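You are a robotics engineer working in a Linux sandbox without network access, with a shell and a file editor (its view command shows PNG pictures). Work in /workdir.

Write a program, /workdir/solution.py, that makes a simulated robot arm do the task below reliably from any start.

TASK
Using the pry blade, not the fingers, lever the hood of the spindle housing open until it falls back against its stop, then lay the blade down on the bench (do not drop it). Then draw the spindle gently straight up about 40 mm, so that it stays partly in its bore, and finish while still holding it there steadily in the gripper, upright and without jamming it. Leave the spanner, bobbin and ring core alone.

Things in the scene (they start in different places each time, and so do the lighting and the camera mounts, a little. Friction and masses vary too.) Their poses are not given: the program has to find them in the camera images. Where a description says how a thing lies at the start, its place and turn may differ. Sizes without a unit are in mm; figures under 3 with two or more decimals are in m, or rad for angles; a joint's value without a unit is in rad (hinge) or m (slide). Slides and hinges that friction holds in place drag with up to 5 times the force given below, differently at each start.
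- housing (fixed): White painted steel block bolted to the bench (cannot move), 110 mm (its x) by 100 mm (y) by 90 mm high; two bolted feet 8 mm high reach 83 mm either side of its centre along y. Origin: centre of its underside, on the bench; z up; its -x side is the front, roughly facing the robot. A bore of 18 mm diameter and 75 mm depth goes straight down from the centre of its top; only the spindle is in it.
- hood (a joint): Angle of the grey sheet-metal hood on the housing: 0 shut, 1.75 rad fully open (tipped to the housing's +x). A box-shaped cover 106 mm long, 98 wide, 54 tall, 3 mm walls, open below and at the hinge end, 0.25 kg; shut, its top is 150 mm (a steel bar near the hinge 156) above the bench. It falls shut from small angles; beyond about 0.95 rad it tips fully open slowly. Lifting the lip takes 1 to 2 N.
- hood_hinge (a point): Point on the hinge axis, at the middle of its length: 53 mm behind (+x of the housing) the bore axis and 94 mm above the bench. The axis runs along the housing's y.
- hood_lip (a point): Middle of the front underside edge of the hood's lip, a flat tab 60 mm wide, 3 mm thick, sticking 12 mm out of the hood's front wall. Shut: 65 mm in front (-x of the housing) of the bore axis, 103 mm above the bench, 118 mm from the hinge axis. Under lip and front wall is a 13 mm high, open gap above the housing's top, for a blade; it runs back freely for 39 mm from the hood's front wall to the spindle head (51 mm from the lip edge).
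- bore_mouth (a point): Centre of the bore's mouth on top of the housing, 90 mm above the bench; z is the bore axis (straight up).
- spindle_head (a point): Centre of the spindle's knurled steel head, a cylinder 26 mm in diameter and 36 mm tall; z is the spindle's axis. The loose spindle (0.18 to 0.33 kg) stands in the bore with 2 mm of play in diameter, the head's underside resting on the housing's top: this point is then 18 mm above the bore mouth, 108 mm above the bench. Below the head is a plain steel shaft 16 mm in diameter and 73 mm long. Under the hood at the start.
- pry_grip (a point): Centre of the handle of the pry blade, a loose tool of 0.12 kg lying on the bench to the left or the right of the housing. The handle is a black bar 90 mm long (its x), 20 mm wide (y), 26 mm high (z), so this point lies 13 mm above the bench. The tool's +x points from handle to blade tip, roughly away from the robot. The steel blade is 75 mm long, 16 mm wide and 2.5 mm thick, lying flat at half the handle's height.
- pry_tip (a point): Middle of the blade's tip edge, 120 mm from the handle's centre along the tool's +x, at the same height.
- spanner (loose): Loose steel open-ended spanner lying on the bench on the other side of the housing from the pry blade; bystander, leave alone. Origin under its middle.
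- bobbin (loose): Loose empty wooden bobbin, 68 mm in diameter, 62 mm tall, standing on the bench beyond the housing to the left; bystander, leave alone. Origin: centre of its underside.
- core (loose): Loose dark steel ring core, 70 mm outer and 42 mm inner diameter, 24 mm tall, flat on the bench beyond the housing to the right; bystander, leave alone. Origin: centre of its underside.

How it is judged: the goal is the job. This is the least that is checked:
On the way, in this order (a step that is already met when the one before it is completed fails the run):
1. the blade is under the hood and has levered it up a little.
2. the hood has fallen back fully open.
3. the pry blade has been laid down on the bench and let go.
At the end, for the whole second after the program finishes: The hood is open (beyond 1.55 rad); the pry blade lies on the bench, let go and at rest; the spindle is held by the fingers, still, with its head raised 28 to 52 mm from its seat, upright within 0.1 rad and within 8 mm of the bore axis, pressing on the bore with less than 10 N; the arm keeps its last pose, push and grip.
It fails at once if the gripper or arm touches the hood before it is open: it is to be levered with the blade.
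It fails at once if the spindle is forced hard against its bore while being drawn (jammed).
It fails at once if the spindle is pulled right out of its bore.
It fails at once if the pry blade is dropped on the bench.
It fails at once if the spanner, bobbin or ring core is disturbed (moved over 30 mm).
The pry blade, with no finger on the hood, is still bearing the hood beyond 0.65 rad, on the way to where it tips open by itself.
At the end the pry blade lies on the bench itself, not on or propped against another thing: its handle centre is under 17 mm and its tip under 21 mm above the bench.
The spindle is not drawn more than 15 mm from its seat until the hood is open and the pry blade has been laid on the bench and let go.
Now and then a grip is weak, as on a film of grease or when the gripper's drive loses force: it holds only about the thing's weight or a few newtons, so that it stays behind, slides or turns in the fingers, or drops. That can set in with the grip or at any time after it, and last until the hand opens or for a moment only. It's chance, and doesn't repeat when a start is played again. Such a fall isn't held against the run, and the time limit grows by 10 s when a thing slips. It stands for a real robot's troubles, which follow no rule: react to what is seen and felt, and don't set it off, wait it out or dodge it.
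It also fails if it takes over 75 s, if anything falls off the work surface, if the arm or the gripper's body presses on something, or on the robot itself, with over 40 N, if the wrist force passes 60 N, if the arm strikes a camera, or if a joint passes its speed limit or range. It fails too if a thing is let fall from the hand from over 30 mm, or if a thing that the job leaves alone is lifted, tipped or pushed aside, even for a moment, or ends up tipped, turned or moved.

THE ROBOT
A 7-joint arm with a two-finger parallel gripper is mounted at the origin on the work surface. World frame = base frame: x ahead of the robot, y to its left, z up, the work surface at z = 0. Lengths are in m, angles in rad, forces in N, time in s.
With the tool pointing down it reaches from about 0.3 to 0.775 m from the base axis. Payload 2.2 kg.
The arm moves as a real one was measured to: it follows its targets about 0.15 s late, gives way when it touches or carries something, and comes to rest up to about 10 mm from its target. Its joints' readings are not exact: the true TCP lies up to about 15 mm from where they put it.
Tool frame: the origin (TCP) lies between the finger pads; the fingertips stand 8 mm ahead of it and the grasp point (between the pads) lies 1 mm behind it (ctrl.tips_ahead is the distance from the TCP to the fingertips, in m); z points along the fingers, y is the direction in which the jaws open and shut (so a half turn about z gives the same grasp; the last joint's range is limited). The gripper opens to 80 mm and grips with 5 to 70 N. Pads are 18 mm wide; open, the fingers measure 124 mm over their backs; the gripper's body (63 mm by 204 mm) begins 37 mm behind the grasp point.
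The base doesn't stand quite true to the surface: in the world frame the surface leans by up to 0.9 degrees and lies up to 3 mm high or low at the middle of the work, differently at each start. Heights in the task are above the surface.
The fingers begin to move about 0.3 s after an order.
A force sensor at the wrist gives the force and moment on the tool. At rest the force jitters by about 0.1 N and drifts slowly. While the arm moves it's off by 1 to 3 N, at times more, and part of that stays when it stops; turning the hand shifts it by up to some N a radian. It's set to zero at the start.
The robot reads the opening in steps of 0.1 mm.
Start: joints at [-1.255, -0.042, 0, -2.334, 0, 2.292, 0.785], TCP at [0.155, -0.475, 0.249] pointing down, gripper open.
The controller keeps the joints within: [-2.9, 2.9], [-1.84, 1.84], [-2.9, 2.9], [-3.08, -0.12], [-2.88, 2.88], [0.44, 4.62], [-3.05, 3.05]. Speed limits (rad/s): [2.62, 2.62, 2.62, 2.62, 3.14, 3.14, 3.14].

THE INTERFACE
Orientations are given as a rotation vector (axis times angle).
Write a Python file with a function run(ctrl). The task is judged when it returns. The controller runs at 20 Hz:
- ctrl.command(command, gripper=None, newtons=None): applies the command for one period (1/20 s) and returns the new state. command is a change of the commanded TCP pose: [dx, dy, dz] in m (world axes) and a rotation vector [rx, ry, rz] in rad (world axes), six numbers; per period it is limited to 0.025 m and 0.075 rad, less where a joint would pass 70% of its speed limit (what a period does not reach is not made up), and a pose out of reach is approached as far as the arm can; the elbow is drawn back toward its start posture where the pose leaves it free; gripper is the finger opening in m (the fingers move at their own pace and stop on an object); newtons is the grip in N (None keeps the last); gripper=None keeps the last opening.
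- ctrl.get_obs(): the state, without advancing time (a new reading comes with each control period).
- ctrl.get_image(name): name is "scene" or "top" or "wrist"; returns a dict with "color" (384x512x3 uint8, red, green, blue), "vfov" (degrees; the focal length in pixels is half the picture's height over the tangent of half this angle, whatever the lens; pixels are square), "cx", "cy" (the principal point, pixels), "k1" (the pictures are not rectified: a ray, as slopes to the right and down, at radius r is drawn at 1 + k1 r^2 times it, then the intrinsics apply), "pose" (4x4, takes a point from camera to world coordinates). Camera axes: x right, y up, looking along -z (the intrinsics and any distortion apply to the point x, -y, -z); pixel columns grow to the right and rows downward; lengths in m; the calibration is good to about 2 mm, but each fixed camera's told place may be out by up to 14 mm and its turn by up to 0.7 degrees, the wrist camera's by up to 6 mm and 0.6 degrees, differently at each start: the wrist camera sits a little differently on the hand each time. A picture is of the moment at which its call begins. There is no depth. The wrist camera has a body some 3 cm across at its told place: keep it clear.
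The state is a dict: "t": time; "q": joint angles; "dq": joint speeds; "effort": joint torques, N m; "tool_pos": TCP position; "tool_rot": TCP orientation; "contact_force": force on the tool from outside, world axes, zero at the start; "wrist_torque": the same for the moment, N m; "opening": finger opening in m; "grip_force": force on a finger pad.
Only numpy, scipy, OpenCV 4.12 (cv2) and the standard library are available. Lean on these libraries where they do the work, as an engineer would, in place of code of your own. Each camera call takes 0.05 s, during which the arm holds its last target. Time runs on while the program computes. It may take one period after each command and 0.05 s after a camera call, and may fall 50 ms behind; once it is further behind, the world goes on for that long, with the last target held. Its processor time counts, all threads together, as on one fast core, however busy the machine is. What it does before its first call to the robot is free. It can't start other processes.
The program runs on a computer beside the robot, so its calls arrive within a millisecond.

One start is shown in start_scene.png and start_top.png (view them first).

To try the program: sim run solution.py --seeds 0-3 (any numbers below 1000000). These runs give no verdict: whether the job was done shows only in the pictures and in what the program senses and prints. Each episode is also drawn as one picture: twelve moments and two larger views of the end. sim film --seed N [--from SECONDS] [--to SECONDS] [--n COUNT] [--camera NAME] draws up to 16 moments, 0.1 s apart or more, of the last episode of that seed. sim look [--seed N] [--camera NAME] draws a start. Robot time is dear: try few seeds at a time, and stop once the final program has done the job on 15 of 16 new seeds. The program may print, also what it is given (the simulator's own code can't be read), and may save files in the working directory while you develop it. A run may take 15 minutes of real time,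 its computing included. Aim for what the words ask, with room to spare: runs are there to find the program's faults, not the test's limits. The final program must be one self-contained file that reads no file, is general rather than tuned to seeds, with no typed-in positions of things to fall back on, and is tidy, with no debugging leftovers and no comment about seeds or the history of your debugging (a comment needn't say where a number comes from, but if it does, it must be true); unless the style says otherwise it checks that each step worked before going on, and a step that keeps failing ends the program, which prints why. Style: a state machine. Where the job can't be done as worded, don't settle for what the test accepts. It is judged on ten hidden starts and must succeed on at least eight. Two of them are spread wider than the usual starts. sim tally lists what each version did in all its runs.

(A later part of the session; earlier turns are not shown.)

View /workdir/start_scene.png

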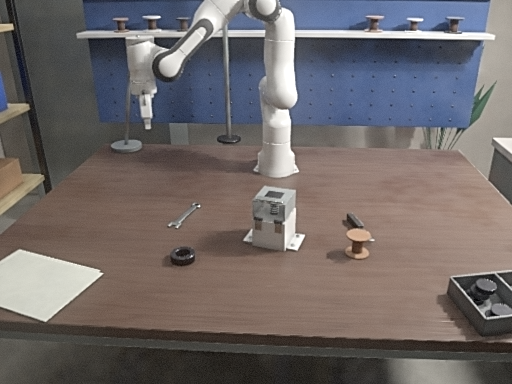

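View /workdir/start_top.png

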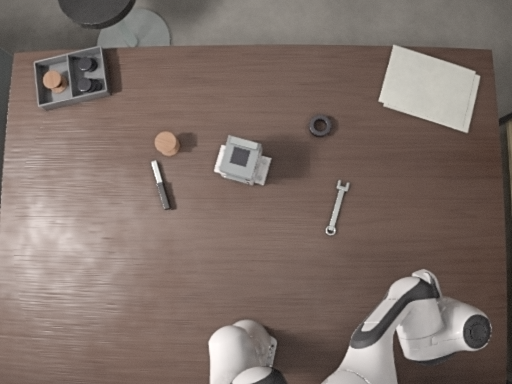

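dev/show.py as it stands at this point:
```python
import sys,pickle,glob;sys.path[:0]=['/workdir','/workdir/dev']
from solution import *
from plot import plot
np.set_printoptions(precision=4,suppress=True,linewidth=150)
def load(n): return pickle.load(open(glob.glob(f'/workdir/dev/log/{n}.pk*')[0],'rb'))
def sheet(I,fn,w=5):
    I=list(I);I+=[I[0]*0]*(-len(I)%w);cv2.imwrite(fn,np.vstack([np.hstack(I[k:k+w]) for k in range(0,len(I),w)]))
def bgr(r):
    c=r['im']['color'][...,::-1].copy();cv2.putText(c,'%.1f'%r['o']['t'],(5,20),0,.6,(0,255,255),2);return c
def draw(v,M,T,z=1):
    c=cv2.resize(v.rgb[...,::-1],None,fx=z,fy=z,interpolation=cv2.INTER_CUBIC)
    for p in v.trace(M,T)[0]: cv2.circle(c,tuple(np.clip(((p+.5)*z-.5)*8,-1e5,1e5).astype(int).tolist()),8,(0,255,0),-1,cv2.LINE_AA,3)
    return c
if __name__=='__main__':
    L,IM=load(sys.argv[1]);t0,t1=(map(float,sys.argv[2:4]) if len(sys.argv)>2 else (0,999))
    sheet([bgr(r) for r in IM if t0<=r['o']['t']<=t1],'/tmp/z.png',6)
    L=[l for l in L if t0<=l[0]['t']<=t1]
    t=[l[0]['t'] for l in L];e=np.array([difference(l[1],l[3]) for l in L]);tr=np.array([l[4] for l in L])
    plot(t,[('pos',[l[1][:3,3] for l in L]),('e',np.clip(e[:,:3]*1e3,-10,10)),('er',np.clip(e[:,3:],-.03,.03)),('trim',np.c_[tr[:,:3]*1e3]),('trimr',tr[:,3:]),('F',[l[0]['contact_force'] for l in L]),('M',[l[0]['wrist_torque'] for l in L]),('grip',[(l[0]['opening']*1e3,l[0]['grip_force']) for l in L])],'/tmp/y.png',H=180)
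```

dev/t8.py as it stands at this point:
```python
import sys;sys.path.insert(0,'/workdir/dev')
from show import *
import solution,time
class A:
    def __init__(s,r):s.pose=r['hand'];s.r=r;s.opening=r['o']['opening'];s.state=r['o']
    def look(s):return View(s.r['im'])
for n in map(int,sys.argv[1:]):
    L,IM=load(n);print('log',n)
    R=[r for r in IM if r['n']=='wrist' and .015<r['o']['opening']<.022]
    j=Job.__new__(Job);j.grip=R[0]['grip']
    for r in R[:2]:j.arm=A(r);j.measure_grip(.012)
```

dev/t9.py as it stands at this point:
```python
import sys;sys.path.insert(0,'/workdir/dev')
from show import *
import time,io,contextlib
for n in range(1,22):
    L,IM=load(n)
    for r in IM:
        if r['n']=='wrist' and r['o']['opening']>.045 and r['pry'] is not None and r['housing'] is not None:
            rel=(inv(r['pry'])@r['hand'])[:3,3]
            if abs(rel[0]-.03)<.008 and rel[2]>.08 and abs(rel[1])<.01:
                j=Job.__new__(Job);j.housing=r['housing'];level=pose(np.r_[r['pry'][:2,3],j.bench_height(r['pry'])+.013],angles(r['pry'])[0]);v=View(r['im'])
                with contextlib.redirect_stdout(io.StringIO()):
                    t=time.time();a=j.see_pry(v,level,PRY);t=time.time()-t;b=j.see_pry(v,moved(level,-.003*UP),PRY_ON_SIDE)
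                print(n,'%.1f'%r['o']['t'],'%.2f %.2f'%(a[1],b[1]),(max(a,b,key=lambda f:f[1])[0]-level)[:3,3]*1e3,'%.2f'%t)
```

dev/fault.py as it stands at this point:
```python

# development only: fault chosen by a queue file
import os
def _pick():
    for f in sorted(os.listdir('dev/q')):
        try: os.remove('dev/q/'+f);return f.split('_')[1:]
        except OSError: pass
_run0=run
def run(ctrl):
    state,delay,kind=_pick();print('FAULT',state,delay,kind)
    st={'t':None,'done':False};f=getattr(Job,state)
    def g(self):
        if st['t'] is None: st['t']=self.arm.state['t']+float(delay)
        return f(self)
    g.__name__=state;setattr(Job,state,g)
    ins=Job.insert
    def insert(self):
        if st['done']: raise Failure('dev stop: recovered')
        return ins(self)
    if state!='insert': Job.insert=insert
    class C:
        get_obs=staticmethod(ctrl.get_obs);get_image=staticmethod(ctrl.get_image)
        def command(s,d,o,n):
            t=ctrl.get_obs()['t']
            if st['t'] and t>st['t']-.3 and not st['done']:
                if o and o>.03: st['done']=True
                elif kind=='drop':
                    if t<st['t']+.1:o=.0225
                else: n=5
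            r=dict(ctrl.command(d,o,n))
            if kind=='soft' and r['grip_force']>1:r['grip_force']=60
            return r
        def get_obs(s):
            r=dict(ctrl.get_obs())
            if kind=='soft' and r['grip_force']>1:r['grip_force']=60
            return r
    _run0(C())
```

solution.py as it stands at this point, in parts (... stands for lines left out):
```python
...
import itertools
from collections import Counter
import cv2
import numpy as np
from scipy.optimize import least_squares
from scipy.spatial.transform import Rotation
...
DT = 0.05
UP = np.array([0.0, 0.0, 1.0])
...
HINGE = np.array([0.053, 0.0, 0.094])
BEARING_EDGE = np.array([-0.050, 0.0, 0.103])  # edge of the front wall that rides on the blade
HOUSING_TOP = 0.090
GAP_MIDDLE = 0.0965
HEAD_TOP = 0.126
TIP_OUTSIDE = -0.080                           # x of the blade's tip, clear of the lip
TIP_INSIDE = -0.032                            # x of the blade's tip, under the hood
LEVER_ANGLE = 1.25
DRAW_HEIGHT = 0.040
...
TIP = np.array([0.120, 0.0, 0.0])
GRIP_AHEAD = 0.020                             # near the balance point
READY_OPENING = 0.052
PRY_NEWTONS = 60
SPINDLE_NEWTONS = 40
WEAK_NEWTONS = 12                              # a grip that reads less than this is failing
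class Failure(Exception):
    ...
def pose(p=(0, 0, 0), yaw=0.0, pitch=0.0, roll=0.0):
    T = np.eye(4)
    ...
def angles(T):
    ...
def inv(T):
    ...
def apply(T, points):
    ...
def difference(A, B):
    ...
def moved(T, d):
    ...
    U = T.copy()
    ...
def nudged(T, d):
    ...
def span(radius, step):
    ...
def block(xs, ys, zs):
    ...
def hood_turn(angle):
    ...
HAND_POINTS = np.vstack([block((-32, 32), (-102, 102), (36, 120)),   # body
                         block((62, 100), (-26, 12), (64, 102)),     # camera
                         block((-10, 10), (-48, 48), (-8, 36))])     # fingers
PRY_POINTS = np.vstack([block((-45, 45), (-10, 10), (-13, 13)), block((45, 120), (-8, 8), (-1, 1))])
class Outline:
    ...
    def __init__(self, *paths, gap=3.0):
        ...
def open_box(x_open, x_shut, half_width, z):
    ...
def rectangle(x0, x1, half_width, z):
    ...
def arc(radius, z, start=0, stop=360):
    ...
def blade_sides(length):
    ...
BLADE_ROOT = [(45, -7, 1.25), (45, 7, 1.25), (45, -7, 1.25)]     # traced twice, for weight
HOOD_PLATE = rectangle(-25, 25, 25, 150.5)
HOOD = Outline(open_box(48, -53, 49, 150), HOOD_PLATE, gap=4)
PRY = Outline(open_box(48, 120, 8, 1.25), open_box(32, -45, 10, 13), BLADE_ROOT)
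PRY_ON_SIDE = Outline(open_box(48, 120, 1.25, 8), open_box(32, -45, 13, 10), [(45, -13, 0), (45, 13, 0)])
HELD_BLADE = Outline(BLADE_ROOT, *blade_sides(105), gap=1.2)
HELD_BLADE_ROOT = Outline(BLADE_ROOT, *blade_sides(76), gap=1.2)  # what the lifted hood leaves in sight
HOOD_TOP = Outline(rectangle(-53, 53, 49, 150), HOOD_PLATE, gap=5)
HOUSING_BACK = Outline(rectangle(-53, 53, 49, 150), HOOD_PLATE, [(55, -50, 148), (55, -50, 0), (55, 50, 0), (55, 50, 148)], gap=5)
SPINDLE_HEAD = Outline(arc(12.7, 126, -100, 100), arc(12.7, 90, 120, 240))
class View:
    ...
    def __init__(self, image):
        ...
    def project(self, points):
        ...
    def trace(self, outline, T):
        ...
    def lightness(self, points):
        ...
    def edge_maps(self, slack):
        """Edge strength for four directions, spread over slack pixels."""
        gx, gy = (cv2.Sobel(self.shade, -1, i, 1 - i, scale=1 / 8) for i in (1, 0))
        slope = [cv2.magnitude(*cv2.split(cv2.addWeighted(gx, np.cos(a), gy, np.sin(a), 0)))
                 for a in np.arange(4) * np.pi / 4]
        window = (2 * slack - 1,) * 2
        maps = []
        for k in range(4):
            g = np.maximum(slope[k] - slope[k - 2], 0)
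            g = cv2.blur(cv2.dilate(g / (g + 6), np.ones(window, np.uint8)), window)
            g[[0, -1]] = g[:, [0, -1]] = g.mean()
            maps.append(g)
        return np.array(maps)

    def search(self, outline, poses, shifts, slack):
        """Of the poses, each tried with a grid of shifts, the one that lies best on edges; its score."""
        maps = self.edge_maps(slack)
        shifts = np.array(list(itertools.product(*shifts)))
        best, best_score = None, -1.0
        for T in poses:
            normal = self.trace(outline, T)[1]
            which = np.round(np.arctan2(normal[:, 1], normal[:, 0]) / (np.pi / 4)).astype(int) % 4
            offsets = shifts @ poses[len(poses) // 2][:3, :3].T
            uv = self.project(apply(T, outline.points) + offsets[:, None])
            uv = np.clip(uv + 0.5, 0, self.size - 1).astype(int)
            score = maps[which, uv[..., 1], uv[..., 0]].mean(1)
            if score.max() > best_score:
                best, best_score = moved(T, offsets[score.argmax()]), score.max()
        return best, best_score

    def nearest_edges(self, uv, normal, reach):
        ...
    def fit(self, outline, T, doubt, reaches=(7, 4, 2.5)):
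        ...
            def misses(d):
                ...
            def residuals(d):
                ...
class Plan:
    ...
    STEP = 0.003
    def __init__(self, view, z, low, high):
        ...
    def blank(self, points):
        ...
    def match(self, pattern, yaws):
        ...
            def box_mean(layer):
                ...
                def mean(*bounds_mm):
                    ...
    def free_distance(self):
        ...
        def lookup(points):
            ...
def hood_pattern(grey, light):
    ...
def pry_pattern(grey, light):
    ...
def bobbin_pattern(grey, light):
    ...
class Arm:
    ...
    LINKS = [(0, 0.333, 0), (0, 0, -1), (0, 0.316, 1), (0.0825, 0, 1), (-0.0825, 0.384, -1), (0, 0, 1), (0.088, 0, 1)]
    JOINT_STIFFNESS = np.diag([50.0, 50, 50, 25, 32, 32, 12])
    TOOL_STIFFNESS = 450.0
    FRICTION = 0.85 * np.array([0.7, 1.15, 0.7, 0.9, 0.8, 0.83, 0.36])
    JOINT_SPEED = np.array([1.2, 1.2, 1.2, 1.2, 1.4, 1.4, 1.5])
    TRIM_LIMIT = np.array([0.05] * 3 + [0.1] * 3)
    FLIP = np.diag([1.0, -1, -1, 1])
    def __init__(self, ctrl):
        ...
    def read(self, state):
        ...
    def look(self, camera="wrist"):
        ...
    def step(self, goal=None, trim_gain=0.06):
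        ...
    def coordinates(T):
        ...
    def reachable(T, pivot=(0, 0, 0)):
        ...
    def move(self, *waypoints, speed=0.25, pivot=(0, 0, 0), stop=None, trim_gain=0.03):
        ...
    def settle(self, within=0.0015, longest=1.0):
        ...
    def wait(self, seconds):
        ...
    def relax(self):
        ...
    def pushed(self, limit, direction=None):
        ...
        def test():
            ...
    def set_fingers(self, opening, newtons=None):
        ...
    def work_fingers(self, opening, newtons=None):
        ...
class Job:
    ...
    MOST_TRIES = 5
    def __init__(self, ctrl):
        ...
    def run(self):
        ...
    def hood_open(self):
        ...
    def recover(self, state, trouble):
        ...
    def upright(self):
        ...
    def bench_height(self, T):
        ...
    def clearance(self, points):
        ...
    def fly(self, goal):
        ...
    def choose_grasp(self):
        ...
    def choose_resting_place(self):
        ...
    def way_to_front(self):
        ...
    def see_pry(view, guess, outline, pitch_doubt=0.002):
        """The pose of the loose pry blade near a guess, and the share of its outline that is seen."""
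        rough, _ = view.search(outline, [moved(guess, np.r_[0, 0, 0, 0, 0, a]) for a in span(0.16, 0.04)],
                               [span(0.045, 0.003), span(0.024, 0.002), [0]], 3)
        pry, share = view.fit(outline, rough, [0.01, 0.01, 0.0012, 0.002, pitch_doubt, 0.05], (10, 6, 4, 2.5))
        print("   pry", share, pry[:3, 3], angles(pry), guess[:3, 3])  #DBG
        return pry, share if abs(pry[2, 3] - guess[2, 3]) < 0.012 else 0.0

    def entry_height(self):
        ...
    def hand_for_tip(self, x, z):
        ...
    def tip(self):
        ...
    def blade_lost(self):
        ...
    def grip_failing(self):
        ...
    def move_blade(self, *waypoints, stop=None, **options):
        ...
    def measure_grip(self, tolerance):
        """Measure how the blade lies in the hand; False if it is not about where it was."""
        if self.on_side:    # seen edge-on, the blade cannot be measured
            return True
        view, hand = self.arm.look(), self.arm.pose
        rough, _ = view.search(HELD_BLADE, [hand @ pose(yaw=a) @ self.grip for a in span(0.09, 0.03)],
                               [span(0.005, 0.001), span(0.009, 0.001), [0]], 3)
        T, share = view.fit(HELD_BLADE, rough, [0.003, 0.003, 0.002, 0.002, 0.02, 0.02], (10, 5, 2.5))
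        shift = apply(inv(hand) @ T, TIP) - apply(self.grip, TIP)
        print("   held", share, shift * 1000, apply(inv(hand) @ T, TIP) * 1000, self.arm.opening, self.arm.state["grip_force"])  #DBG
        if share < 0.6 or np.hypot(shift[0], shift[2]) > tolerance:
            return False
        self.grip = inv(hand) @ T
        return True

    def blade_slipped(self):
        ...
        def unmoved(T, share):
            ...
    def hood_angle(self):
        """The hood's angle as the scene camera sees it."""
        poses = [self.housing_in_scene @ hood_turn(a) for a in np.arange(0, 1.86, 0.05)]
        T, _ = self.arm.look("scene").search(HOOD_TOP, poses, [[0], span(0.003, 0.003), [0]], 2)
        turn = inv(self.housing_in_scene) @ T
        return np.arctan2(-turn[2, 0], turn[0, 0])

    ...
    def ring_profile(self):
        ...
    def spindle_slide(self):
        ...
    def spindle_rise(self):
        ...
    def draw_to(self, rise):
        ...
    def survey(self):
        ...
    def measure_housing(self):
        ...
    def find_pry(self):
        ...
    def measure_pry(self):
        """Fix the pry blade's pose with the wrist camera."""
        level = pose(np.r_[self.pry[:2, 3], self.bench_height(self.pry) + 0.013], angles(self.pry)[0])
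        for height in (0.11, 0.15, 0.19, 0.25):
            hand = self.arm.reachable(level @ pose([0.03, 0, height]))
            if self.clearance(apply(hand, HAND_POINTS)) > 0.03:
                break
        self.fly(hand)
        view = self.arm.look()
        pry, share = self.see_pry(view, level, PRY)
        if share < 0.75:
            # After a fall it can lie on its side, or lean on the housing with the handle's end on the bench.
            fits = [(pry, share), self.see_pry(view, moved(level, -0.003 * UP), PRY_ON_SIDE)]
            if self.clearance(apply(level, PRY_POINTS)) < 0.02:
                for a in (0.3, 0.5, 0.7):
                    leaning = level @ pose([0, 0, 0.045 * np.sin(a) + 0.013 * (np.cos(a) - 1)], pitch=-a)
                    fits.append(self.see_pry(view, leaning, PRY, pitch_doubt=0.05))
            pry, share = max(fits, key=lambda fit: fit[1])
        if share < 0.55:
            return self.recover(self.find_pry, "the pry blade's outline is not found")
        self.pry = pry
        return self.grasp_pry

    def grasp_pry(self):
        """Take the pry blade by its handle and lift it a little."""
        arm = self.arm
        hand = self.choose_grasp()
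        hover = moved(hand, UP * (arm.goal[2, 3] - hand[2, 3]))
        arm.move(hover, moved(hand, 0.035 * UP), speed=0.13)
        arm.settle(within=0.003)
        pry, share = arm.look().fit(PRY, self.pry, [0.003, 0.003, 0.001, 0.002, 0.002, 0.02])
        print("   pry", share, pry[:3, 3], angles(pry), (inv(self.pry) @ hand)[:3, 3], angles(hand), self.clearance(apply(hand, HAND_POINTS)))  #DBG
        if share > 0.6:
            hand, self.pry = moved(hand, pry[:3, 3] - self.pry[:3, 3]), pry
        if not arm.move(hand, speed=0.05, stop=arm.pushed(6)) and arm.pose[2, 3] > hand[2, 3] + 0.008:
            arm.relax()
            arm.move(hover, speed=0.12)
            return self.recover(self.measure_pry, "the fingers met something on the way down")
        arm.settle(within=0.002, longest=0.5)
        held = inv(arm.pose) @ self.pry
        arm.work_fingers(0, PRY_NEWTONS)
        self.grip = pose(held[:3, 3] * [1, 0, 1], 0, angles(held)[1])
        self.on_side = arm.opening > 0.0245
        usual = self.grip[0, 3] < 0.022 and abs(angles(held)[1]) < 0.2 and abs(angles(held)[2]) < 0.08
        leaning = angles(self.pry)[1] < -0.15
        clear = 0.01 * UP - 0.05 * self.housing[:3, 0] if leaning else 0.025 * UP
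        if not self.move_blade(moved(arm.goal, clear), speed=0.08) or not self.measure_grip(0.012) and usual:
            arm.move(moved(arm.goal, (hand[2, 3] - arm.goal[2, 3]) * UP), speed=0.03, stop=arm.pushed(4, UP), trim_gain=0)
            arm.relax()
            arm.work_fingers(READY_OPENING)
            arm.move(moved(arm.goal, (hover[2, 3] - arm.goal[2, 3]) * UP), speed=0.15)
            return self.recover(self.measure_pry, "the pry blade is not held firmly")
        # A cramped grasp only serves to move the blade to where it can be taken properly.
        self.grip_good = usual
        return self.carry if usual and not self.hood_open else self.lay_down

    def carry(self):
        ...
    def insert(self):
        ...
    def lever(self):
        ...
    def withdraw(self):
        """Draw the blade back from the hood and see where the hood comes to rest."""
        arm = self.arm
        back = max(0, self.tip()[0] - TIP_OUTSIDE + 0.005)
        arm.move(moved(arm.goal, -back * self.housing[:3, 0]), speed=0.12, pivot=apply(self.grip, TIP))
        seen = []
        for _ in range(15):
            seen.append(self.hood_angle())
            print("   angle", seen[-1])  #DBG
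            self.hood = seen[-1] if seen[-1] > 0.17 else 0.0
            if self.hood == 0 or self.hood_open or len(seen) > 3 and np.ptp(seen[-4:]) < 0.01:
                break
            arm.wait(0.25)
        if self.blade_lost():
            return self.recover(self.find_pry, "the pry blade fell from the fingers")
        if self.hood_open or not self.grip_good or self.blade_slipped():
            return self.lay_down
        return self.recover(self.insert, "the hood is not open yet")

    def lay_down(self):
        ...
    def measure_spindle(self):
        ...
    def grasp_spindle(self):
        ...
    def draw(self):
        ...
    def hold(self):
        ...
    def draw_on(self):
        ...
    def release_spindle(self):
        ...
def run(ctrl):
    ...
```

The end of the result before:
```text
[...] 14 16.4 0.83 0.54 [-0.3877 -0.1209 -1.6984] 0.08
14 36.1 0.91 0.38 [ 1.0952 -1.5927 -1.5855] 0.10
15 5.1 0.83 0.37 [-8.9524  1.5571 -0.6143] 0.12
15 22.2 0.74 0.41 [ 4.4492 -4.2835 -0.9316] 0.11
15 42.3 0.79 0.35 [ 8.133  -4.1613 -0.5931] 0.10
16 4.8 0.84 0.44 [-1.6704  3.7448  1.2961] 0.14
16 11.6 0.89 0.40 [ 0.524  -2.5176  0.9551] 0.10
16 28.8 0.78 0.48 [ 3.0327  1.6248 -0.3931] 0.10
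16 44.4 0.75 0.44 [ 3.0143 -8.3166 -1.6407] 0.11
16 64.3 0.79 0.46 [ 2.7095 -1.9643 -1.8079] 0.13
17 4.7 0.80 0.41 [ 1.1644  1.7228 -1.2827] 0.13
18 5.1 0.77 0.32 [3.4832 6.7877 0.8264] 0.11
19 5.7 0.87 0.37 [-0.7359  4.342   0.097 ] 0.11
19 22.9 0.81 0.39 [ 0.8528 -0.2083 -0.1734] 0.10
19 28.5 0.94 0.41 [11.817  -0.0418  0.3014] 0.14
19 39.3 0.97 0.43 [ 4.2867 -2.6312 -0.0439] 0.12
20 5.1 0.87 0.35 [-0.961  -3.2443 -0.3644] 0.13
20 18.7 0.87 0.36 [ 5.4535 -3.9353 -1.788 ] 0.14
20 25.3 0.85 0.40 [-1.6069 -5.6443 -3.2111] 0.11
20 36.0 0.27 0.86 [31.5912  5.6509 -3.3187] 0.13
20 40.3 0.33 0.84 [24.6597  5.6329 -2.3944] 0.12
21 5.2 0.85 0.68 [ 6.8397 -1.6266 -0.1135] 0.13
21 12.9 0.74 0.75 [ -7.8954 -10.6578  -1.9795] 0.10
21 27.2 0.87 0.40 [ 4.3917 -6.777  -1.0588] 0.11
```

```bash
cd /workdir; python3 - <<'E'
exec(open('dev/ed.py').read())
rep("seen[-1] > 0.17","seen[-1] > 0.4")
rep('''            fits = [(pry, share), self.see_pry''','''            fits = [(pry, share + 0.1), self.see_pry''')
rep('''            pry, share = max(fits, key=lambda fit: fit[1])
''','''            pry, share = max(fits, key=lambda fit: fit[1])
''')
rep("fits = [(pry, share + 0.1), self.see_pry","fits = [(pry, share), self.see_pry")
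rep("        if share < 0.75:\n            # After","        if share < 0.68:\n            # After")
save()
s=open('dev/fault.py').read()
s=s.replace("""    ins=Job.insert
    def insert(self):
        if st['done']: raise Failure('dev stop: recovered')
        return ins(self)
    if state!='insert': Job.insert=insert
""","""    def measure_spindle(self): raise Failure('dev stop: recovered')
    Job.measure_spindle=measure_spindle
""")
open('dev/fault.py','w').write(s)
E
cat > dev/one.sh <<'E'
#!/bin/bash
# seed state delay kind
cd /workdir; sed "s/state,delay,kind=_pick()/state,delay,kind='$2','$3','$4'/" dev/fault.py > /tmp/f_$1.py
cat solution.py /tmp/f_$1.py dev/wrap.py > dev/rec_$1.py; sim run dev/rec_$1.py --seeds $1 > dev/o_$1.txt 2>&1; rm dev/rec_$1.py
E
chmod +x dev/one.sh
dev/one.sh 110 lever 2.6 drop; dev/one.sh 112 carry 1.0 drop; dev/one.sh 113 withdraw 0.4 drop; dev/one.sh 105 lever 0.1 drop; cat dev/o_{110,112,113,105}.txt | grep -v "slip?"
```

```text
seed 110: ran (75.24 s, 0.49 s of it while the program computed)
  peaks (forces smoothed over 0.04 s; joint_speed as a share of its limit): {'wrist_N': 13.85, 'joint_speed': 0.69}
  printed:
    FAULT lever 2.6 drop
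      0.0 s  survey
       top 1.456662 1.846389
      0.0 s  measure_housing
       hood 0.9590163934426229 [0.5286 0.0744 0.0091] [ 0.0051 -0.0371 -0.0039]
       scene 0.8636363636363636 [-0.0126  0.0133 -0.0355]
      3.0 s  measure_pry
       pry 0.811965811965812 [0.5513 0.2204 0.0216] [-0.488  -0.0013  0.0004] [0.5444 0.2222 0.0221]
      4.9 s  grasp_pry
       pry 0.3877551020408163 [0.5511 0.2229 0.0244] [-0.5233 -0.001   0.0005] [-0.016  -0.      0.0056] [-0.488 -0.25  -0.24 ] 0.015664441831989867
       held 1.0 [-5.7756 10.9284  3.88  ] [124.3631  10.9284 -34.5958] 0.021939 54.72694730357034
      9.3 s  lay_down
       laid [ 0.3491 -0.0665  0.019 ] 0.001421155789566024
     18.0 s  measure_pry
       pry 0.8376068376068376 [ 0.3534 -0.0724  0.0174] [ 0.0051 -0.001  -0.0001] [ 0.3489 -0.0669  0.019 ]
     18.7 s  grasp_pry
       pry 0.7021276595744681 [ 0.3526 -0.0715  0.0177] [ 0.0141 -0.003   0.0003] [0.02  0.    0.002] [0.0051 0.     0.    ] 0.0569844022730916
       held 1.0 [-0.6266 -0.9823  1.1871] [100.3973  -0.9823   1.0268] 0.019673 59.946162700653076
     22.7 s  carry
       held 1.0 [-0.1708 -0.0544 -0.1996] [100.2265  -1.0367   0.8272] 0.019673 59.94593918323517
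     24.6 s  insert
       tip [-0.031   0.0001  0.0966]
     27.2 s  lever
             the blade caught, or the grip failed, while levering
     29.9 s  withdraw
       angle 0.7500000000000002
       angle 0.7500000000000002
       angle 0.7500000000000002
       angle 0.7500000000000002
             the pry blade fell from the fingers
     31.9 s  find_pry
       top 1.7667105 [0.37   0.0526 0.02  ] [1.2161 0.     0.    ]
     34.8 s  measure_pry
       pry 0.8290598290598291 [0.3997 0.0469 0.0187] [ 1.1951 -0.0003 -0.0003] [0.3936 0.053  0.0196]
     37.3 s  grasp_pry
       pry 0.4537037037037037 [0.3986 0.0487 0.0185] [ 1.1787 -0.0004 -0.0007] [-0.028  0.     0.002] [ 1.1951 -0.5     0.    ] 0.019049230450262824
       held 1.0 [ 1.0863  9.1327 -5.39  ] [129.6519   9.1327 -78.1588] 0.019982 57.56598288586247
     43.1 s  lay_down
       laid [ 0.3491 -0.0665  0.019 ] 0.0052132297796663556
     52.4 s  measure_pry
       pry 0.7948717948717948 [ 0.3487 -0.0717  0.0172] [-0.0007 -0.0012 -0.0001] [ 0.3436 -0.066   0.0189]
     53.2 s  grasp_pry
       pry 0.7978723404255319 [ 0.3479 -0.0705  0.0176] [ 0.0085 -0.0031  0.0005] [0.02  0.    0.002] [-0.0007  0.      0.    ] 0.05814321071295825
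       held 1.0 [-0.5221 -1.0173  0.8646] [100.209   -1.0173   0.8316] 0.019673 59.928138256073
     57.3 s  carry
       held 1.0 [-0.3059 -0.0175 -0.1967] [99.9031 -1.0348  0.6348] 0.019673 59.92823302745819
     59.2 s  insert
       tip [0.0027 0.0002 0.1588]
     63.1 s  lever
     66.2 s  withdraw
       angle 1.8
     67.7 s  lay_down
       laid [ 0.3491 -0.0665  0.019 ] 0.0016638299762122208
       pry 0.8461538461538461 [ 0.3511 -0.0684  0.0182] [-0.0076 -0.0007  0.0001] [ 0.3494 -0.0665  0.019 ]
     73.7 s  measure_spindle
    Stopped: dev stop: recovered
    dev/log/22.pk_1f9
seed 110 drawn, picture: /workdir/pics/film_27_110.png
1 run
seed 112: ran (37.92 s, 0.47 s of it while the program computed)
  peaks (forces smoothed over 0.04 s; joint_speed as a share of its limit): {'wrist_N': 3.86, 'joint_speed': 0.48}
  printed:
    FAULT carry 1.0 drop
      0.0 s  survey
       top 1.5366402 2.0166388
      0.0 s  measure_housing
       hood 0.8770491803278688 [ 0.5311 -0.0592  0.004 ] [-0.2828 -0.0267  0.0084]
       scene 0.8737373737373737 [-0.0095 -0.001  -0.0118]
      3.3 s  measure_pry
       pry 0.9230769230769231 [ 0.4661 -0.2039  0.0166] [ 0.3373 -0.0015  0.    ] [ 0.4672 -0.2005  0.016 ]
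      5.1 s  grasp_pry
       pry 0.5227272727272727 [ 0.463  -0.2015  0.0133] [ 0.3335 -0.003   0.0003] [-0.016  0.     0.002] [0.3373 0.     0.    ] 0.016643765513492007
       held 0.9864864864864865 [-5.3564  2.6083  0.9203] [130.9836   2.6083  -0.0765] 0.019879 58.285046994078584
      9.5 s  carry
             the grip on the pry blade failed
     10.6 s  lay_down
             the pry blade fell from the fingers
     11.1 s  find_pry
       top 1.9064584 [ 0.3633 -0.1669  0.02  ] [0.6081 0.     0.    ]
     13.7 s  measure_pry
       pry 0.9572649572649573 [ 0.3653 -0.1901  0.0141] [ 0.5703 -0.0015  0.    ] [ 0.3625 -0.1911  0.0146]
     15.9 s  grasp_pry
       pry 0.9565217391304348 [ 0.365  -0.1895  0.0142] [ 0.5755 -0.0023  0.0002] [0.02  0.    0.002] [0.5703 0.     0.    ] 0.022695957389961052
       held 1.0 [-0.9346 -5.5771  0.2957] [99.4905 -5.5771 -0.0442] 0.019776 58.999180030077696
     19.7 s  carry
       held 1.0 [ 0.2242 -0.0488 -0.2246] [99.7146 -5.626  -0.2688] 0.019776 58.999157883330255
     21.9 s  insert
       tip [-0.0307  0.      0.0972]
     24.6 s  lever
     29.0 s  withdraw
       angle 1.8
     30.5 s  lay_down
       laid [0.3531 0.1174 0.0146] 0.0020522033354176163
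       pry 0.8547008547008547 [0.3554 0.1165 0.0129] [-0.3083 -0.0014  0.0005] [0.3533 0.1176 0.0146]
     36.5 s  measure_spindle
    Stopped: dev stop: recovered
    dev/log/23.pk_70e
seed 112 drawn, picture: /workdir/pics/film_28_112.png
1 run
seed 113: ran (40.38 s, 0.53 s of it while the program computed)
  peaks (forces smoothed over 0.04 s; joint_speed as a share of its limit): {'wrist_N': 4.61, 'joint_speed': 0.42}
  printed:
    FAULT withdraw 0.4 drop
      0.0 s  survey
       top 1.4974427 1.8334514
      0.0 s  measure_housing
       hood 1.0 [ 0.6661 -0.0277  0.0075] [ 0.065  -0.0147 -0.0039]
       scene 0.8181818181818182 [-0.0158  0.0086 -0.0066]
      3.4 s  measure_pry
       pry 0.8461538461538461 [ 0.5574 -0.1833  0.0191] [-0.0383 -0.0011  0.0001] [ 0.5609 -0.1822  0.0199]
      4.9 s  grasp_pry
       pry 0.3894736842105263 [ 0.5566 -0.1803  0.0168] [-0.0754 -0.002  -0.0001] [-0.004  0.     0.002] [-0.0383  0.      0.    ] 0.02324773070520856
       held 0.9058823529411765 [-0.6828 -0.6297  1.6914] [123.9824  -0.6297   0.5912] 0.019673 59.91617023944855
      9.3 s  carry
       held 1.0 [-0.429   0.1978 -0.6876] [123.5534  -0.4319  -0.0964] 0.019673 59.91608798503876
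     11.6 s  insert
       tip [-0.0315 -0.0007  0.0968]
     14.4 s  lever
     18.8 s  withdraw
       angle 1.8
             the pry blade fell from the fingers
     20.3 s  find_pry
       top 1.358824 [ 0.4615 -0.0325  0.02  ] [-3.1416  0.      0.    ]
     22.9 s  measure_pry
       pry 0.2905982905982906 [ 0.4426 -0.0382  0.0199] [-3.0167  0.0001  0.0001] [ 0.4579 -0.0472  0.0189]
       pry 0.7894736842105263 [ 0.4391 -0.0384  0.015 ] [-3.0964 -0.0001 -0.0001] [ 0.4579 -0.0472  0.0159]
     26.8 s  grasp_pry
       pry 0.41935483870967744 [ 0.4359 -0.0364  0.0148] [-3.0651 -0.      0.0001] [0.02  0.    0.002] [-3.0964  0.      0.    ] 0.1575369960722259
     31.0 s  lay_down
       laid [ 0.4265 -0.0432  0.0187] 0.0034370635729358383
       pry 0.782608695652174 [ 0.4298 -0.0467  0.0155] [ 0.0559  0.0001 -0.    ] [ 0.4279 -0.0432  0.0187]
     38.9 s  measure_spindle
    Stopped: dev stop: recovered
    dev/log/24.pk_f16
seed 113 drawn, picture: /workdir/pics/film_29_113.png
1 run
seed 105: ran (43.45 s, 0.45 s of it while the program computed)
  peaks (forces smoothed over 0.04 s; joint_speed as a share of its limit): {'wrist_N': 6.08, 'joint_speed': 0.31}
  printed:
    FAULT lever 0.1 drop
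      0.0 s  survey
       top 1.4399797 1.8555785
      0.0 s  measure_housing
       hood 0.9590163934426229 [0.6239 0.0912 0.0078] [ 0.0074 -0.0039 -0.0004]
       scene 0.9040404040404041 [-0.0248  0.0056  0.0026]
      3.7 s  measure_pry
       pry 0.8717948717948718 [ 0.4313 -0.2349  0.0191] [ 0.2949 -0.002   0.0004] [ 0.4289 -0.2325  0.0205]
      5.5 s  grasp_pry
       pry 0.8404255319148937 [ 0.431  -0.2334  0.0194] [ 0.2957 -0.0035  0.0012] [0.02  0.    0.002] [0.2949 0.     0.    ] 0.2009614201190337
       held 1.0 [-0.8325 -8.9867  0.2971] [99.5085 -8.9867 -0.4596] 0.019879 58.43013679188864
      9.4 s  carry
       held 1.0 [ 0.0846 -0.0671 -0.402 ] [99.5931 -9.0538 -0.8617] 0.019879 58.430556147576205
     12.2 s  insert
       tip [-0.031 -0.001  0.097]
     14.8 s  lever
             the blade caught, or the grip failed, while levering
     15.1 s  withdraw
       angle 4.0312068085161094e-20
             the pry blade fell from the fingers
     16.0 s  find_pry
       top 1.8980722 [0.4624 0.1152 0.02  ] [0. 0. 0.]
     18.8 s  measure_pry
       pry 0.7350427350427351 [0.448  0.0875 0.02  ] [ 0.0235 -0.0008  0.0001] [0.4542 0.087  0.0205]
     21.0 s  grasp_pry
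       pry 0.5 [0.4471 0.0893 0.0183] [-0.0241 -0.0011 -0.0004] [-0.016  0.     0.002] [0.0235 0.     0.    ] 0.02611866889131237
       held 1.0 [-5.248   1.5189 -1.1385] [131.5815   1.5189  -1.8263] 0.019879 58.48413887433708
     25.4 s  carry
       held 0.9382716049382716 [-5.1326 -0.2597  0.2053] [126.4489   1.2592  -1.621 ] 0.019879 58.45870016081335
     27.1 s  insert
       tip [-0.0318 -0.0003  0.0966]
     30.5 s  lever
     34.9 s  withdraw
       angle 1.8
     36.4 s  lay_down
       laid [0.3839 0.0895 0.0204] 0.0011732534459208445
       pry 0.811965811965812 [0.3937 0.0885 0.0199] [ 0.0726 -0.0011  0.0001] [0.3841 0.0904 0.0204]
     42.0 s  measure_spindle
    Stopped: dev stop: recovered
    dev/log/25.pk_139
seed 105 drawn, picture: /workdir/pics/film_30_105.png
1 run
```

```bash
cd /workdir; python3 - <<'E'
import sys;sys.path.insert(0,'/workdir/dev')
from show import *
O=[]
for n,t0,t1 in((25,25,27.5),(23,9,9.6),(24,9,12),(22,22,25)):
    L,IM=load(n)
    for i,r in enumerate(IM):
        if t0<r['o']['t']<t1 and r['n']=='wrist':
            v=View(r['im']);g=IM[i+1]['grip'];O.append(draw(v,HELD_BLADE,r['hand']@g,3)[:,560:1000])
sheet(O,'/tmp/z.png',7)
E
```

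View /tmp/z.png

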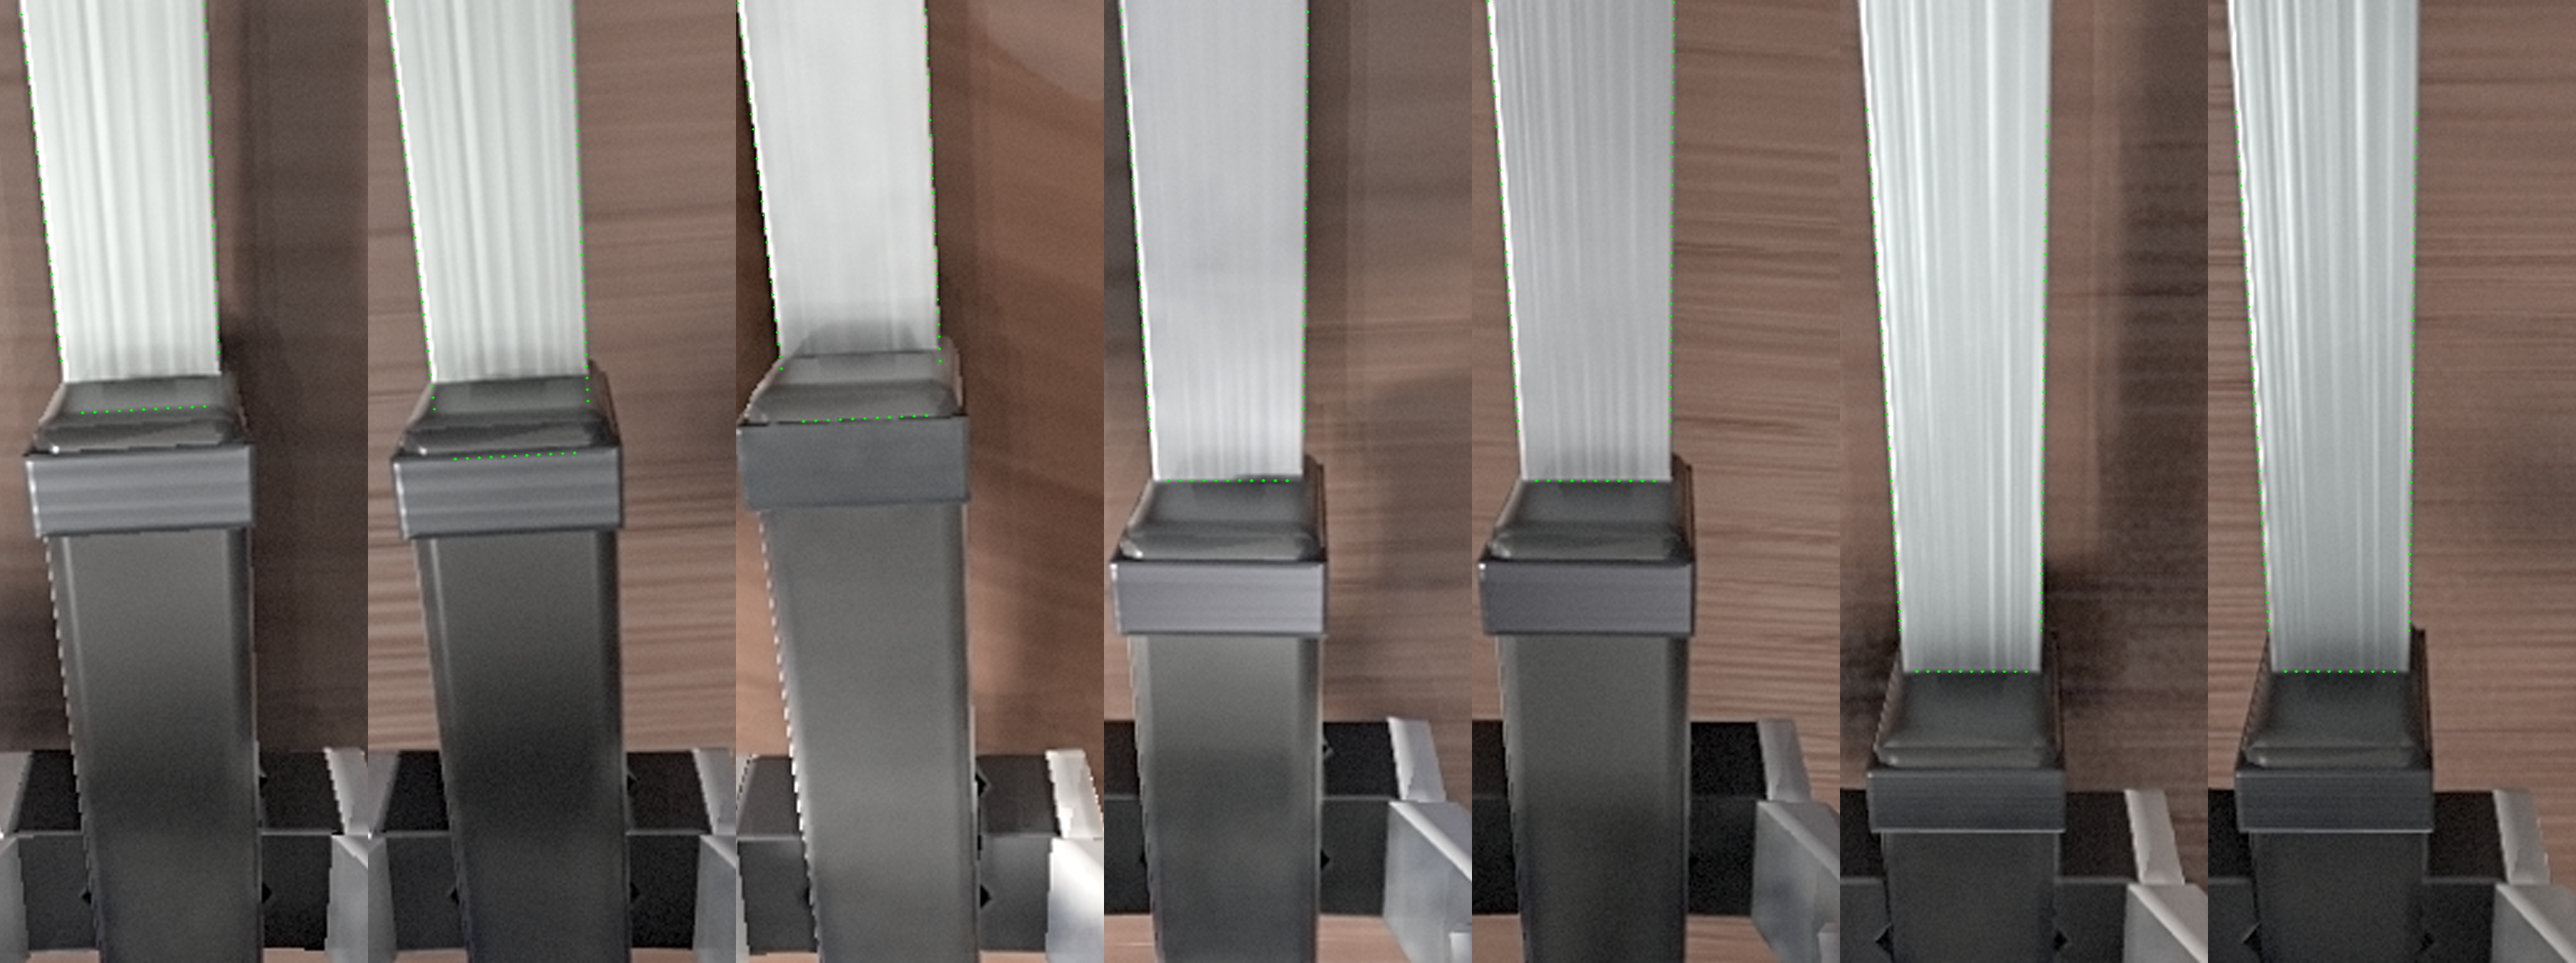

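```bash
cd /workdir; python3 - <<'E'
exec(open('dev/ed.py').read())
def between(x,y,new):
    global s
    a=s.index(x);b=s.index(y,a);s=s[:a]+new+s[b:]
between('            g = cv2.blur(cv2.dilate','        return np.array(maps)','''            maps.append(cv2.blur(cv2.dilate(g / (g + 6), np.ones(window, np.uint8)), window))
''')
between('            uv = np.clip(uv + 0.5','            if score.max() > best_score:\n                best, best_score = moved','''            column, row = (np.clip(uv[..., k] + 0.5, 0, self.size[k] - 1).astype(int) for k in (0, 1))
            visible = (column > 0) & (column < self.size[0] - 1) & (row > 0) & (row < self.size[1] - 1)
            score = (maps[which, row, column] * visible).sum(1) / np.maximum(visible.sum(1), len(which) / 2)
''')
rep("[span(0.005, 0.001), span(0.009, 0.001), [0]], 3)","[[0], span(0.009, 0.001), [0]], 3)")
rep("[0.003, 0.003, 0.002, 0.002, 0.02, 0.02], (10, 5, 2.5))","[0.003, 0.003, 0.002, 0.002, 0.02, 0.02], (14, 10, 5, 2.5))")
rep('its score."""\n        maps','"""\n        maps') if 0 else None
between('        arm.move(hover, moved(hand, 0.035','        if not arm.move(hand, speed=0.05','''        arm.move(hover, moved(hand, 0.03 * UP), speed=0.13)
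        arm.settle(within=0.003)
        print("   grasp", (inv(self.pry) @ hand)[:3, 3], angles(hand), self.clearance(apply(hand, HAND_POINTS)))  #DBG
''')
rep("the one that lies best on edges; its score.","the one that lies best on edges.")
rep('''                best, best_score = moved(T, offsets[score.argmax()]), score.max()
        return best, best_score''','''                best, best_score = moved(T, offsets[score.argmax()]), score.max()
        return best''')
s=s.replace("rough, _ = view.search","rough = view.search").replace("T, _ = self.arm.look(\"scene\").search","T = self.arm.look(\"scene\").search")
import re
s=re.sub(r'(rough = view\.search\(.*\n)   (\s+\[)',r'\1\2',s)
save()
s=open('dev/fault.py').read()
s=s.replace("    class C:","""    if kind=='roll':
        st['done']=True;car=Job.carry;once=[]
        def carry(self):
            if once: return car(self)
            once.append(1);a=self.arm;T=self.choose_resting_place()
            a.move(*self.way_to_front(),T@pose([0,0,.1]),T@pose([0,0,.085],roll=.9));a.wait(.3);self.blade_lost()
            a.work_fingers(.05);a.move(T@pose([0,0,.14]));return self.find_pry
        Job.carry=carry
    class C:""")
open('dev/fault.py','w').write(s)
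E
python3 dev/t8.py 1 2 5 7 8 9 10 11 15 23 24 | grep held; python3 dev/t9.py | awk '$3<0.72'; dev/one.sh 104 carry 0 roll; cat dev/o_104.txt
```

```text
13 21.8 0.38 0.45 [25.1739 21.4201 -2.8057] 0.14
13 27.2 0.42 0.22 [21.1927 -1.5702  0.5238] 0.14
13 32.5 0.41 0.23 [20.1393 -4.0148  0.3324] 0.14
13 37.9 0.42 0.23 [19.2693 -3.237   0.3085] 0.10
20 36.0 0.28 0.86 [31.5912  5.6509 -3.3187] 0.09
20 40.3 0.30 0.90 [32.2376  5.3249 -2.6496] 0.11
seed 104: ran (40.24 s, 0.54 s of it while the program computed)
  peaks (forces smoothed over 0.04 s; joint_speed as a share of its limit): {'wrist_N': 3.73, 'joint_speed': 0.48}
  printed:
    FAULT carry 0 roll
      0.0 s  survey
       top 1.3606038 1.7173575
      0.0 s  measure_housing
       hood 1.0 [0.6218 0.0295 0.0063] [-0.2212 -0.0172 -0.0019]
       scene 0.8737373737373737 [-0.0207  0.0062 -0.018 ]
      3.5 s  measure_pry
       pry 0.8290598290598291 [0.4437 0.212  0.0167] [ 0.1437 -0.0017  0.0004] [0.4527 0.2104 0.0174]
      4.9 s  grasp_pry
       grasp [0.02  0.    0.002] [0.1437 0.     0.    ] 0.022535606704601977
       held 1.0 [-2.4979  0.1662  3.2095] [97.9674  0.1662  2.1482] 0.019673 59.681569933891296
      8.8 s  carry
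     14.4 s  find_pry
       top 1.7043257 [0.3684 0.0909 0.02  ] [-0.6081  0.      0.    ]
     16.7 s  measure_pry
       pry 0.811965811965812 [0.3777 0.0915 0.0157] [-0.6236 -0.0017  0.0006] [0.3854 0.082  0.0172]
     18.8 s  grasp_pry
       grasp [ 0.02  -0.     0.002] [-0.6236  0.      0.    ] 0.07003624199808522
       held 1.0 [-2.6992  0.3428  2.3899] [97.3042  0.3428  1.6323] 0.019673 59.73009645938873
     22.8 s  carry
       held 1.0 [-0.3966  0.0991 -0.4891] [96.9076  0.4419  1.1432] 0.019673 59.73035931587219
     24.7 s  insert
       tip [-0.0317  0.0003  0.0966]
     27.7 s  lever
       slip? 0.95 0.5285233657092695
       slip? 0.89 0.19646474101575243
       slip? 0.91 0.3574513688917449
     32.1 s  withdraw
       angle 1.8
     33.6 s  lay_down
       slip? 0.97 0.11528424320730751
       laid [0.3876 0.0822 0.0173] 2.9805420181938658e-06
       pry 0.7692307692307693 [0.3896 0.0798 0.0162] [-0.2226 -0.0014  0.0005] [0.3873 0.0829 0.0173]
     38.8 s  measure_spindle
    Stopped: dev stop: recovered
    dev/log/26.pk_156
seed 104 drawn, picture: /workdir/pics/film_31_104.png
1 run
Traceback (most recent call last):
  File "/workdir/dev/t8.py", line 11, in <module>
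    for r in R[:2]:j.arm=A(r);j.measure_grip(.012)
                              ~~~~~~~~~~~~~~^^^^^^
  File "/workdir/solution.py", line 665, in measure_grip
    if self.on_side:    # seen edge-on, the blade cannot be measured
       ^^^^^^^^^^^^
AttributeError: 'Job' object has no attribute 'on_side'
```

```bash
cd /workdir; sed -i 's/j.grip=R/j.on_side=False;j.grip=R/' dev/t8.py; python3 dev/t8.py 1 2 5 7 8 9 10 11 15 23 24 | grep held; sed -i 's/T@pose(\[0,0,.085\],roll=.9)/T@pose([0,0,.095],roll=1.3)/' dev/fault.py;  dev/one.sh 104 carry 0 roll; cat dev/o_104.txt
```

```text
   held 1.0 [ 0.4296  5.3487 -0.7446] [100.6262   5.3487  -1.8974] 0.019673 59.62482511997223
   held 1.0 [ 0.2276 -0.3274  1.8088] [100.8538   5.0212  -0.0886] 0.019673 59.625951647758484
   held 1.0 [-1.0007 -2.8438  0.437 ] [99.5415 -2.8438  0.1568] 0.019673 59.695701599121094
   held 1.0 [-0.0184 -0.1178 -0.0211] [99.5231 -2.9615  0.1357] 0.019673 59.69543695449829
   held 0.9642857142857143 [ 1.4535 -2.1162  6.1653] [102.1137  -2.1162   5.3016] 0.019673 59.455527663230896
   held 1.0 [-4.6331  0.0899  0.067 ] [97.4806 -2.0263  5.3685] 0.019673 59.45574402809143
   held 1.0 [-0.3411 -1.3249  0.9651] [99.6411 -1.3249 -2.7697] 0.019673 59.27062511444092
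   held 1.0 [-0.0129 -0.1094 -0.209 ] [99.6282 -1.4343 -2.9787] 0.019673 59.269471764564514
   held 1.0 [-5.5551 -0.5788  2.8204] [94.6186 -0.5788  2.0129] 0.019776 44.953653216362
   held 0.9553571428571429 [-0.3208  0.8244  3.2124] [94.2978  0.2456  5.2253] 0.019673 60.00056505203247
   held 1.0 [-2.5336  1.2076  1.8878] [97.9369  1.2076  0.8293] 0.019673 59.94814395904541
   held 1.0 [-0.6733 -0.1248  0.6079] [97.2635  1.0828  1.4372] 0.019673 59.948283433914185
   held 1.0 [-3.4488 -3.0885  1.8259] [97.2288 -3.0885  1.5958] 0.019673 59.76986110210419
   held 1.0 [-0.9883  0.2156  0.0322] [96.2405 -2.8729  1.628 ] 0.019673 59.76909577846527
   held 1.0 [-0.8228 -9.0852  0.5191] [99.9822 -9.0852 -0.2844] 0.019879 58.40045145719975
   held 1.0 [-0.1009 -0.0892 -0.6919] [99.8813 -9.1744 -0.9763] 0.019879 58.40014032356754
   held 1.0 [-2.3209  1.3154  1.6279] [98.1279  1.3154  0.581 ] 0.019673 59.96122598648071
   held 0.9821428571428571 [-0.6143 -0.1874  0.9375] [97.5136  1.128   1.5185] 0.019673 59.96138513088226
   held 1.0 [-1.5106  2.8232  1.0166] [134.8294   2.8232   0.0199] 0.019879 58.285046994078584
   held 0.9705882352941176 [-0.1726  1.7145 -0.3012] [134.6568   4.5377  -0.2814] 0.021424 0.0
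   held 0.9058823529411765 [-0.7096 -0.6252  1.68  ] [123.9556  -0.6252   0.5798] 0.019673 59.91617023944855
   held 1.0 [-0.4046  0.1957 -0.6879] [123.551   -0.4295  -0.1081] 0.019673 59.91608798503876
seed 104: ran (43.49 s, 0.59 s of it while the program computed)
  peaks (forces smoothed over 0.04 s; joint_speed as a share of its limit): {'wrist_N': 8.22, 'joint_speed': 0.62}
  printed:
    FAULT carry 0 roll
      0.0 s  survey
       top 1.3606038 1.7173575
      0.0 s  measure_housing
       hood 1.0 [0.6218 0.0295 0.0063] [-0.2212 -0.0174 -0.0021]
       scene 0.8636363636363636 [-0.0204  0.0064 -0.0179]
      3.5 s  measure_pry
       pry 0.7948717948717948 [0.4437 0.212  0.0167] [ 0.1438 -0.0017  0.0004] [0.4527 0.2104 0.0174]
      5.0 s  grasp_pry
       grasp [ 0.02  -0.     0.002] [0.1438 0.     0.    ] 0.022528967362560465
       held 1.0 [-2.5339 -0.0371  3.1554] [97.98   -0.0371  1.9242] 0.019673 59.607017040252686
      8.8 s  carry
     14.8 s  find_pry
       top 1.4466159 [0.364  0.1411 0.02  ] [0.1013 0.     0.    ]
     17.1 s  measure_pry
       pry 0.3418803418803419 [0.3928 0.1404 0.0192] [-0.0397 -0.0005 -0.0002] [0.381  0.1321 0.0171]
       pry 0.9130434782608695 [0.3944 0.1407 0.0131] [ 0.0418  0.0003 -0.0001] [0.381  0.1321 0.0141]
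     19.4 s  grasp_pry
       grasp [ 0.02  -0.     0.002] [0.0418 0.     0.    ] 0.06664317903298256
     23.1 s  carry
     24.4 s  insert
       tip [-0.0325  0.0004  0.1077]
     30.7 s  lever
     34.9 s  withdraw
       angle 1.8
     36.4 s  lay_down
       laid [0.3876 0.0822 0.0173] 0.004823786576551628
       pry 0.7652173913043478 [0.388  0.0819 0.0139] [-0.2305  0.0002 -0.0001] [0.3875 0.0829 0.0173]
     42.0 s  measure_spindle
    Stopped: dev stop: recovered
    dev/log/27.pk_156
seed 104 drawn, picture: /workdir/pics/film_32_104.png
1 run
```

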